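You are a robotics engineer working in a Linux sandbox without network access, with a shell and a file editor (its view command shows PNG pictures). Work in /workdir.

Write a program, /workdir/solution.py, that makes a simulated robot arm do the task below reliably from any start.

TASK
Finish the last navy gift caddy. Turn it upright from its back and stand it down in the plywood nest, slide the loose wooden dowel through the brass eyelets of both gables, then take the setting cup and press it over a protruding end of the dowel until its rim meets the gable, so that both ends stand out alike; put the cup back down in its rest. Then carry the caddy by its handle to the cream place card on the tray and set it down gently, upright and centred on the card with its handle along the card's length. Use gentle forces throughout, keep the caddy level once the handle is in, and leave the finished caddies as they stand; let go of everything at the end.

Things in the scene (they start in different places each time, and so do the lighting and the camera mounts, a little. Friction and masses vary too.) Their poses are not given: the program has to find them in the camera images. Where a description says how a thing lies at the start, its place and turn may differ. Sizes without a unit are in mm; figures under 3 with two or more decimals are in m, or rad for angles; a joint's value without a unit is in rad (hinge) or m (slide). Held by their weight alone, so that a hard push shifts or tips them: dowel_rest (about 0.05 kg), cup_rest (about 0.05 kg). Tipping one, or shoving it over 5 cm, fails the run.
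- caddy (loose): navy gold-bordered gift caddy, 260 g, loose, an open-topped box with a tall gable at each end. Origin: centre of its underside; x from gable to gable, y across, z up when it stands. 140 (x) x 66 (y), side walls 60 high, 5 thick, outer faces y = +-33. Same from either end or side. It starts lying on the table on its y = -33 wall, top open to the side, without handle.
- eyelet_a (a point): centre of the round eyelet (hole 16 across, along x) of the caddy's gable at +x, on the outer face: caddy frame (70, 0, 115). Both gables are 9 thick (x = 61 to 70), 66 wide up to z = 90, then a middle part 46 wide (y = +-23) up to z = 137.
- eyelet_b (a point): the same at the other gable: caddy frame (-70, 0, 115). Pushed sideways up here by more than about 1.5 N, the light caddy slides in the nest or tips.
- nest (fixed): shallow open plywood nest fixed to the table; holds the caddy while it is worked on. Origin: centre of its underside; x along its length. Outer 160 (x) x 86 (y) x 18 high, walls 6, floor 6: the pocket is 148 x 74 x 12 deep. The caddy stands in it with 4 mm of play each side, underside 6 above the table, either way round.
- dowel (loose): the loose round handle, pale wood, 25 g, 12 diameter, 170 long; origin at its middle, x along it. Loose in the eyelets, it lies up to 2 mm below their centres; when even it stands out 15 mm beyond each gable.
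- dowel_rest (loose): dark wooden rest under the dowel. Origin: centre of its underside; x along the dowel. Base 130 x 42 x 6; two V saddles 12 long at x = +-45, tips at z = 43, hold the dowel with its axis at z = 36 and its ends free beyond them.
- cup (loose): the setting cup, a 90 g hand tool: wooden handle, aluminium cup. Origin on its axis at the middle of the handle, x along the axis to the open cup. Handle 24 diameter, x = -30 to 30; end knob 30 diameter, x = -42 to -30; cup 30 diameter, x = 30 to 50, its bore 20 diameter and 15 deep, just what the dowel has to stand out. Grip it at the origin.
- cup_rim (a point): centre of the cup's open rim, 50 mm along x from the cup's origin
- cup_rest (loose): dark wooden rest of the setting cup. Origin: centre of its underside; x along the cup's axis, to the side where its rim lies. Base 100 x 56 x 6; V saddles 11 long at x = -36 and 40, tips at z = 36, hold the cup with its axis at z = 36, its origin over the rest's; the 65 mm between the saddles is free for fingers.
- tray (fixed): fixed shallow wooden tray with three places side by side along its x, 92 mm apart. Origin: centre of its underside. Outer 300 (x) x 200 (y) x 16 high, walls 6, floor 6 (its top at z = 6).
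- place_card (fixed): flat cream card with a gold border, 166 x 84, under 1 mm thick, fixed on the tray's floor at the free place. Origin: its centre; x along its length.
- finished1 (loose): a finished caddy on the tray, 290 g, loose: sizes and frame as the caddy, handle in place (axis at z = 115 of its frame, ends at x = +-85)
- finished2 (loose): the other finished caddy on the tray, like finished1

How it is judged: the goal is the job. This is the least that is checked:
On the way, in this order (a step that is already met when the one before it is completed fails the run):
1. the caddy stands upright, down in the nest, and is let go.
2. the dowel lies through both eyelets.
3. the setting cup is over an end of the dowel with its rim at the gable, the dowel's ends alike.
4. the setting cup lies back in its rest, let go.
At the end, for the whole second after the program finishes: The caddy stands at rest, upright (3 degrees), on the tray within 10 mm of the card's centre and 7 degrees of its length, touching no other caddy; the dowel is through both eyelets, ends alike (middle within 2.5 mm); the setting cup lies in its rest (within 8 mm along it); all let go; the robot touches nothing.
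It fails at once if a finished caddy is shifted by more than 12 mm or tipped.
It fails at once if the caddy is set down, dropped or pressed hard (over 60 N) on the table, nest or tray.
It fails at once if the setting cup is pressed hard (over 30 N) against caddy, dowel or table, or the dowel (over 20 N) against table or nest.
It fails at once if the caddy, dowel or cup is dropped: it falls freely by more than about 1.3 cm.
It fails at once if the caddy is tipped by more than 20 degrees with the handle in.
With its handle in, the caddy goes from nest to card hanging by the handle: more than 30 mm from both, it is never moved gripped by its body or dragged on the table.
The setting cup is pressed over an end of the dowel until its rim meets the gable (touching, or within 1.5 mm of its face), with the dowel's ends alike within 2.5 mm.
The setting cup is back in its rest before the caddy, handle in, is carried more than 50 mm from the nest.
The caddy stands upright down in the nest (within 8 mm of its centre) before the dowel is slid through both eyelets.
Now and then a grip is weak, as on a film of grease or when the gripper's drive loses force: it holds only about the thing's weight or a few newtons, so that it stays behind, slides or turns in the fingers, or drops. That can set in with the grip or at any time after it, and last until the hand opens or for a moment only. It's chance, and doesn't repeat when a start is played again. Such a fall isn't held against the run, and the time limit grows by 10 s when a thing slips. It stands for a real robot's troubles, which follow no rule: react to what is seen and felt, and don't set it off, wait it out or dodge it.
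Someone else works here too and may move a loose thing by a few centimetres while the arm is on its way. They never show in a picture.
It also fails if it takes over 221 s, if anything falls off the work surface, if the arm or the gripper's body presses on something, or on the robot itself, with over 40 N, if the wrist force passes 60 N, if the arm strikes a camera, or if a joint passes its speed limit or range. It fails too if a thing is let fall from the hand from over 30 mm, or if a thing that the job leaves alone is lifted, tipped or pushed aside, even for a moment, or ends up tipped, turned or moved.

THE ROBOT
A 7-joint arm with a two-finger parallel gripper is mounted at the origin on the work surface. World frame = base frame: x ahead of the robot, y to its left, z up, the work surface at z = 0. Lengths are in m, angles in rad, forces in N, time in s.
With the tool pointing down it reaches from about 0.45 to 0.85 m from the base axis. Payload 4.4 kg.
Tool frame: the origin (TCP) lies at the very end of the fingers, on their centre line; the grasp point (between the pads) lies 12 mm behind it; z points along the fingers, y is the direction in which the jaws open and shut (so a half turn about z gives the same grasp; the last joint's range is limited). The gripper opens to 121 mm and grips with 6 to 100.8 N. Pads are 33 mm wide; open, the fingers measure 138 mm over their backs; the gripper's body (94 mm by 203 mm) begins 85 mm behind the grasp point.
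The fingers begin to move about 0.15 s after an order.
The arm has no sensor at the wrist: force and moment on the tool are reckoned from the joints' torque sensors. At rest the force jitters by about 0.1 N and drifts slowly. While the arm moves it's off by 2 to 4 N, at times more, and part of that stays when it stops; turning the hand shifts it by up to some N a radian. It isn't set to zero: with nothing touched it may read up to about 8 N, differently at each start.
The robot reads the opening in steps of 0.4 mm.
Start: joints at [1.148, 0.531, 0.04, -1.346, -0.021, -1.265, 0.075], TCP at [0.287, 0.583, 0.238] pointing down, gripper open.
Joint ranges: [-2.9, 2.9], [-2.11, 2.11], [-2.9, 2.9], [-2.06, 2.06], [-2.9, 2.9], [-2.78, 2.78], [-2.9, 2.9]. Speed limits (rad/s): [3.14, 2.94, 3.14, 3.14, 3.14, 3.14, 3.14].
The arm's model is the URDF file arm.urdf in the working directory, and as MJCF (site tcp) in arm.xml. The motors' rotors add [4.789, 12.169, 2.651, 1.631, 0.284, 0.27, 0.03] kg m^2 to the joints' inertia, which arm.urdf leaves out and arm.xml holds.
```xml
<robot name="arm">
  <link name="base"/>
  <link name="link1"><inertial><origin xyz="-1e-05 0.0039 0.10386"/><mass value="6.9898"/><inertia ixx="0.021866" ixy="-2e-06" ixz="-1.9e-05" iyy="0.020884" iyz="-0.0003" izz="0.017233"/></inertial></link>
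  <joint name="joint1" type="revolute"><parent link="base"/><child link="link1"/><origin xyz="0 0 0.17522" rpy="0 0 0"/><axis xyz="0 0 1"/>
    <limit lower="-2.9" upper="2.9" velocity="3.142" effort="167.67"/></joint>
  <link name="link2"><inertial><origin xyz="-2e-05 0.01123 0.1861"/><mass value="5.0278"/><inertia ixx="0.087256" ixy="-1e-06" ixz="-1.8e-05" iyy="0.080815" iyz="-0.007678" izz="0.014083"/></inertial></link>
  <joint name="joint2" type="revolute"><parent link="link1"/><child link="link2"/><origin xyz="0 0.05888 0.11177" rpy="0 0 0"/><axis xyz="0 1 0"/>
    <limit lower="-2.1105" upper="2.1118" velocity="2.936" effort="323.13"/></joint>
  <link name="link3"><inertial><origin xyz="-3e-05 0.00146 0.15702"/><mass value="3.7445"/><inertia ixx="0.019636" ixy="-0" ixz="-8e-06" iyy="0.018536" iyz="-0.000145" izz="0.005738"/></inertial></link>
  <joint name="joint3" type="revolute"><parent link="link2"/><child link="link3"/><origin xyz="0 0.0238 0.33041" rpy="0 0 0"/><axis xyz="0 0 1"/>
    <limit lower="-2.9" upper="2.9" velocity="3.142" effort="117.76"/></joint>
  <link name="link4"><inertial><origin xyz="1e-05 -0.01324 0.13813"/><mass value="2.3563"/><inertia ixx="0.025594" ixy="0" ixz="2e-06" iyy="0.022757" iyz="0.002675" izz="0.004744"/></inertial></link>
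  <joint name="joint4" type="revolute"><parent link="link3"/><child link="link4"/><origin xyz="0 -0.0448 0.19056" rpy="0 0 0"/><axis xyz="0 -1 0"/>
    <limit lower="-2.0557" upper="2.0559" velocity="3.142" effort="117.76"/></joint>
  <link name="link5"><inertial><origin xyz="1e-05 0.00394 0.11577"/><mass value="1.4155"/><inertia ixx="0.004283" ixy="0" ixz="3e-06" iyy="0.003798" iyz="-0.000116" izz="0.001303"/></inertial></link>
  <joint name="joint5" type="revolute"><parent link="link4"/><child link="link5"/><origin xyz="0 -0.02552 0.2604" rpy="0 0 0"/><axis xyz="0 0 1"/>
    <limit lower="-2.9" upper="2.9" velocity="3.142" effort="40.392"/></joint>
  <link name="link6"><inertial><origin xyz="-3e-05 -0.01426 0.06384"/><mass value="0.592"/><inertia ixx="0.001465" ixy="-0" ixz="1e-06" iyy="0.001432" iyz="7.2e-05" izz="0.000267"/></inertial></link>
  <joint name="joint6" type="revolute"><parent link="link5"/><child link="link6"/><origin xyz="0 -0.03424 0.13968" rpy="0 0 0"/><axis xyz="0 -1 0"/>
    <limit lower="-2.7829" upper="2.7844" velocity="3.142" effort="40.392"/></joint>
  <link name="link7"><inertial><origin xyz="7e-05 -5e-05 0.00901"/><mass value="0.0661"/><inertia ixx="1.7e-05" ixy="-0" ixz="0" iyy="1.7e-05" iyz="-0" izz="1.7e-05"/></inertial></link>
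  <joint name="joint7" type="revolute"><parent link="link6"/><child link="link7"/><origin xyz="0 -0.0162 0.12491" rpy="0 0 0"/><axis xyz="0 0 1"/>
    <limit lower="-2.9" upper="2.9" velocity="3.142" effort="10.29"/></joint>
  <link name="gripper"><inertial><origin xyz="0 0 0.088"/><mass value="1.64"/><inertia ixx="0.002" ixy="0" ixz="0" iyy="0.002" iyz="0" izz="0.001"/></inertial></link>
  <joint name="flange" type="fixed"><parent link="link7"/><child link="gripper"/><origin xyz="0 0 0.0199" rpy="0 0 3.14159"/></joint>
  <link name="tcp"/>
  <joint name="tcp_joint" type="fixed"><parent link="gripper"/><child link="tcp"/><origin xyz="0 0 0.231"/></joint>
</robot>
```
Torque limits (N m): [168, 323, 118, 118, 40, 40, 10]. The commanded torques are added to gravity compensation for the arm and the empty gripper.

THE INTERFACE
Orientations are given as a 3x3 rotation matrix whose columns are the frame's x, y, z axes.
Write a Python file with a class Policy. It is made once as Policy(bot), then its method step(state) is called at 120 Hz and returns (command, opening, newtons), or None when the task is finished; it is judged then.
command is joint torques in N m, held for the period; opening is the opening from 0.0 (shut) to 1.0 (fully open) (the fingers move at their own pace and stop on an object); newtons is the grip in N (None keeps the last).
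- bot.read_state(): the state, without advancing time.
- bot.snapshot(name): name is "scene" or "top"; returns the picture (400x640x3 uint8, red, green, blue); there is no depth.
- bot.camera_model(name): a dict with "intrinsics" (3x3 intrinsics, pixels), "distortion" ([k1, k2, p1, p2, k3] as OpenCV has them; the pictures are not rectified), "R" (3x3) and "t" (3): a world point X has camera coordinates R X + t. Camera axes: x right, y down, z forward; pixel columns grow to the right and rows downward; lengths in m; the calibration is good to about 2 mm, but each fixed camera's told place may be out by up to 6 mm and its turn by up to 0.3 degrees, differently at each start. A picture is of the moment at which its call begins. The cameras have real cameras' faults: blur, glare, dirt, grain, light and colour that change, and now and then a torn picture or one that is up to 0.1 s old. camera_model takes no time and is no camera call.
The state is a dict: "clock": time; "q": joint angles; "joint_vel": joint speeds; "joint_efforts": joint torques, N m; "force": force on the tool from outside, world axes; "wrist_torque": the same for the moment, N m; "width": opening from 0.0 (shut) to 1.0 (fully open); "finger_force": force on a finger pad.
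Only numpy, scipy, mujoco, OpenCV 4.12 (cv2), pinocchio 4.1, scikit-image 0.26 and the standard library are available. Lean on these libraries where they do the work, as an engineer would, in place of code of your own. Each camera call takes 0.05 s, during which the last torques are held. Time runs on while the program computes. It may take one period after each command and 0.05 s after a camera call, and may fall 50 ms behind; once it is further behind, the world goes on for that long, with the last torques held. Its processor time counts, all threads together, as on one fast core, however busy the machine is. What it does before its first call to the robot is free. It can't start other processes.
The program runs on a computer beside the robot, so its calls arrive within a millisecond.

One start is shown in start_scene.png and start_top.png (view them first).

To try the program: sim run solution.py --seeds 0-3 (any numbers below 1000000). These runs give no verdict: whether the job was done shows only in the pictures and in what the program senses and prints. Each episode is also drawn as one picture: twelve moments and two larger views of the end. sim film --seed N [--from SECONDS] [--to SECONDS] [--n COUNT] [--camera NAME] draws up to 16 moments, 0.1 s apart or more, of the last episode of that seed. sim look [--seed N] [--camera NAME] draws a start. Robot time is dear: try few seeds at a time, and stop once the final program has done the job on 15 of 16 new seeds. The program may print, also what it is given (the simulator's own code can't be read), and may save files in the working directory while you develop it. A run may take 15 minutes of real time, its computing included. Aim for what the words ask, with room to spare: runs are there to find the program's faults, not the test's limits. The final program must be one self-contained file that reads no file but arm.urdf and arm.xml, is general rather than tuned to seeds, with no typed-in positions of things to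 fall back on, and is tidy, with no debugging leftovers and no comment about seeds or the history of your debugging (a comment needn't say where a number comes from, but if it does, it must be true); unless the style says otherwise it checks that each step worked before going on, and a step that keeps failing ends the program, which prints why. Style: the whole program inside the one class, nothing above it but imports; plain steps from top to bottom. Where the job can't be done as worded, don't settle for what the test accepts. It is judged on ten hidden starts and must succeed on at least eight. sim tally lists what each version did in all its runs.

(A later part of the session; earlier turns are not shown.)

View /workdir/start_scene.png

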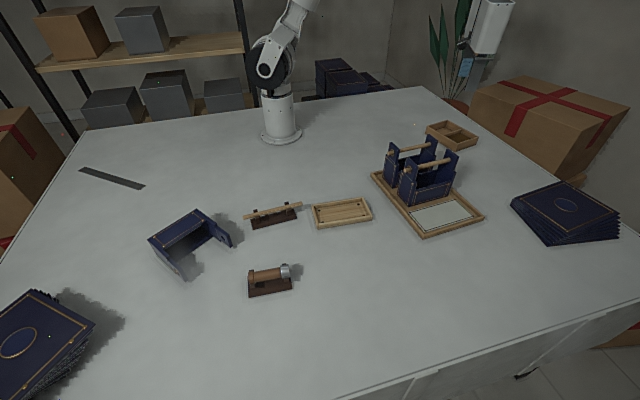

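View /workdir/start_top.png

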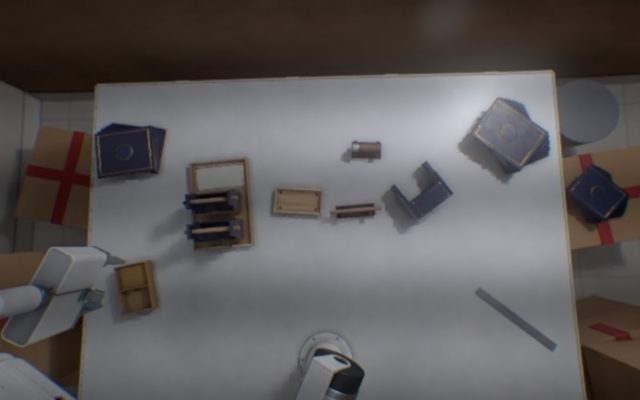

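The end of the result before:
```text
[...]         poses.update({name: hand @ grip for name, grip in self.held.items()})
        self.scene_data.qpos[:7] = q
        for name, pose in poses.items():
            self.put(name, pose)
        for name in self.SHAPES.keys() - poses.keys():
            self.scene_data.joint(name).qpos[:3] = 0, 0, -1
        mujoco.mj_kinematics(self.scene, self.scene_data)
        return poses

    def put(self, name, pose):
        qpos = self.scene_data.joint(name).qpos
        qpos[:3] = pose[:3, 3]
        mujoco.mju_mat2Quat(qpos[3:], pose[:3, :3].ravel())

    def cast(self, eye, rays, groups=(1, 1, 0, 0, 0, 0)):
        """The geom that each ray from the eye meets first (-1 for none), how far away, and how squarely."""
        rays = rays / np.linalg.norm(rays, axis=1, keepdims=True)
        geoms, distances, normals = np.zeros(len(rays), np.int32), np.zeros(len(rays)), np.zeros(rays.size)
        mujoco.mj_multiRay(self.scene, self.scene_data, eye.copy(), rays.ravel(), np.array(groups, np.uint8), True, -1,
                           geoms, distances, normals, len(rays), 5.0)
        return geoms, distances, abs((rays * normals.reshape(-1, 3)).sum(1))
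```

```bash
cd /workdir && python -m pyflakes solution.py 2>&1 | head; awk 'length>120{print FILENAME": "FNR": "length}' solution.py | wc -l; awk '{if(length>m)m=length}END{print m}' solution.py; grep -n -i "dbg\|seed\|debug\|note(" solution.py; echo '{}' > dev/inject.json; sim run solution.py --seeds 100-103
```

```text
14
126
seed 100: ran (87.55 s)
  peaks (forces smoothed over 0.04 s; joint_speed as a share of its limit): {'wrist_N': 4.75, 'joint_speed': 0.65}
  printed:
    86.2 s: the finished caddy stands on the card.
seed 101: ran (103.6 s, 0.05 s of it while the program computed)
  peaks (forces smoothed over 0.04 s; joint_speed as a share of its limit): {'wrist_N': 5.21, 'joint_speed': 0.65}
  printed:
    56.3 s: trying to set the dowel with the cup, but the fingers have no hold of the cup.
    102.3 s: the finished caddy stands on the card.
seed 102: ran (97.24 s, 0.05 s of it while the program computed)
  peaks (forces smoothed over 0.04 s; joint_speed as a share of its limit): {'wrist_N': 6.5, 'joint_speed': 0.66}; upsets: ['caddy was moved 26 mm at 12.0 s']
  printed:
    95.9 s: the finished caddy stands on the card.
seed 103: ran (103.62 s, 0.05 s of it while the program computed)
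  peaks (forces smoothed over 0.04 s; joint_speed as a share of its limit): {'wrist_N': 5.67, 'joint_speed': 0.65}; upsets: ['caddy was moved 18 mm at 12.7 s']
  printed:
    102.3 s: the finished caddy stands on the card.
seed 100 drawn, picture: /workdir/pics/film_52_100.png
seed 101 drawn, picture: /workdir/pics/film_52_101.png
seed 102 drawn, picture: /workdir/pics/film_52_102.png
seed 103 drawn, picture: /workdir/pics/film_52_103.png
4 run
```

View /workdir/pics/film_52_101.png

```bash
cd /workdir && sim run solution.py --seeds 104-107
```

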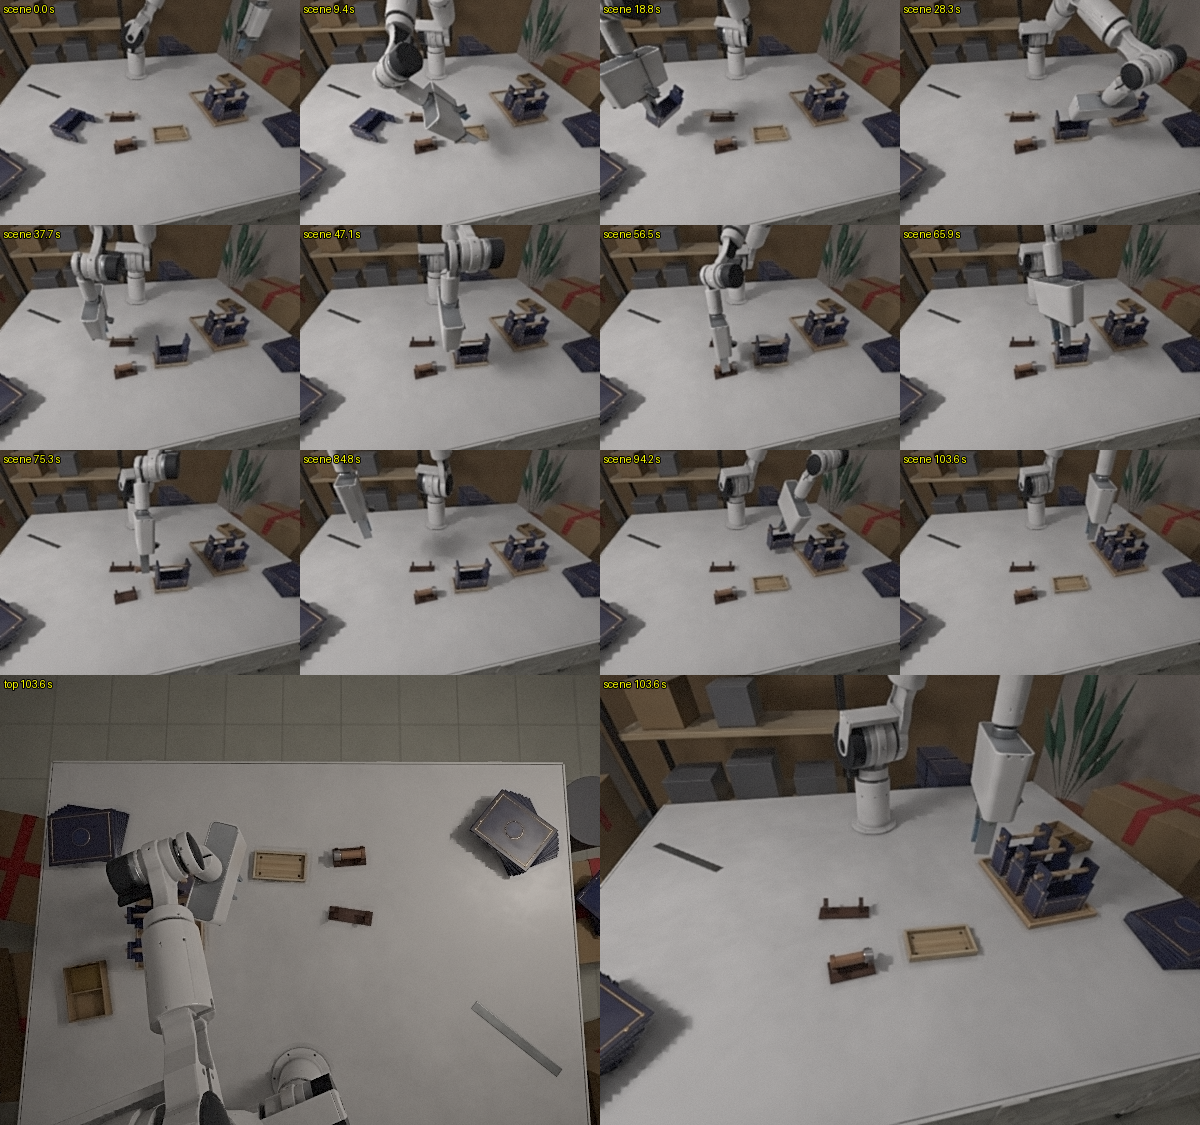

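```text
seed 104: ran (90.18 s, 0.05 s of it while the program computed)
  peaks (forces smoothed over 0.04 s; joint_speed as a share of its limit): {'wrist_N': 5.65, 'joint_speed': 0.66}
  printed:
    88.9 s: the finished caddy stands on the card.
seed 105: ran (103.71 s, 0.1 s of it while the program computed)
  peaks (forces smoothed over 0.04 s; joint_speed as a share of its limit): {'wrist_N': 14.46, 'joint_speed': 0.65}; upsets: ['caddy was moved 29 mm at 14.3 s']
  printed:
    78.0 s: trying to put the cup back, but the cup catches on something.
    79.5 s: trying to put the cup back, but the hand met something on its way.
    102.4 s: the finished caddy stands on the card.
seed 106: ran (93.28 s, 0.05 s of it while the program computed)
  peaks (forces smoothed over 0.04 s; joint_speed as a share of its limit): {'wrist_N': 6.31, 'joint_speed': 0.66}
  printed:
    92.0 s: the finished caddy stands on the card.
seed 107: ran (89.74 s)
  peaks (forces smoothed over 0.04 s; joint_speed as a share of its limit): {'wrist_N': 5.57, 'joint_speed': 0.66}
  printed:
    88.4 s: the finished caddy stands on the card.
seed 104 drawn, picture: /workdir/pics/film_56_104.png
seed 105 drawn, picture: /workdir/pics/film_56_105.png
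seed 106 drawn, picture: /workdir/pics/film_56_106.png
seed 107 drawn, picture: /workdir/pics/film_56_107.png
4 run
```

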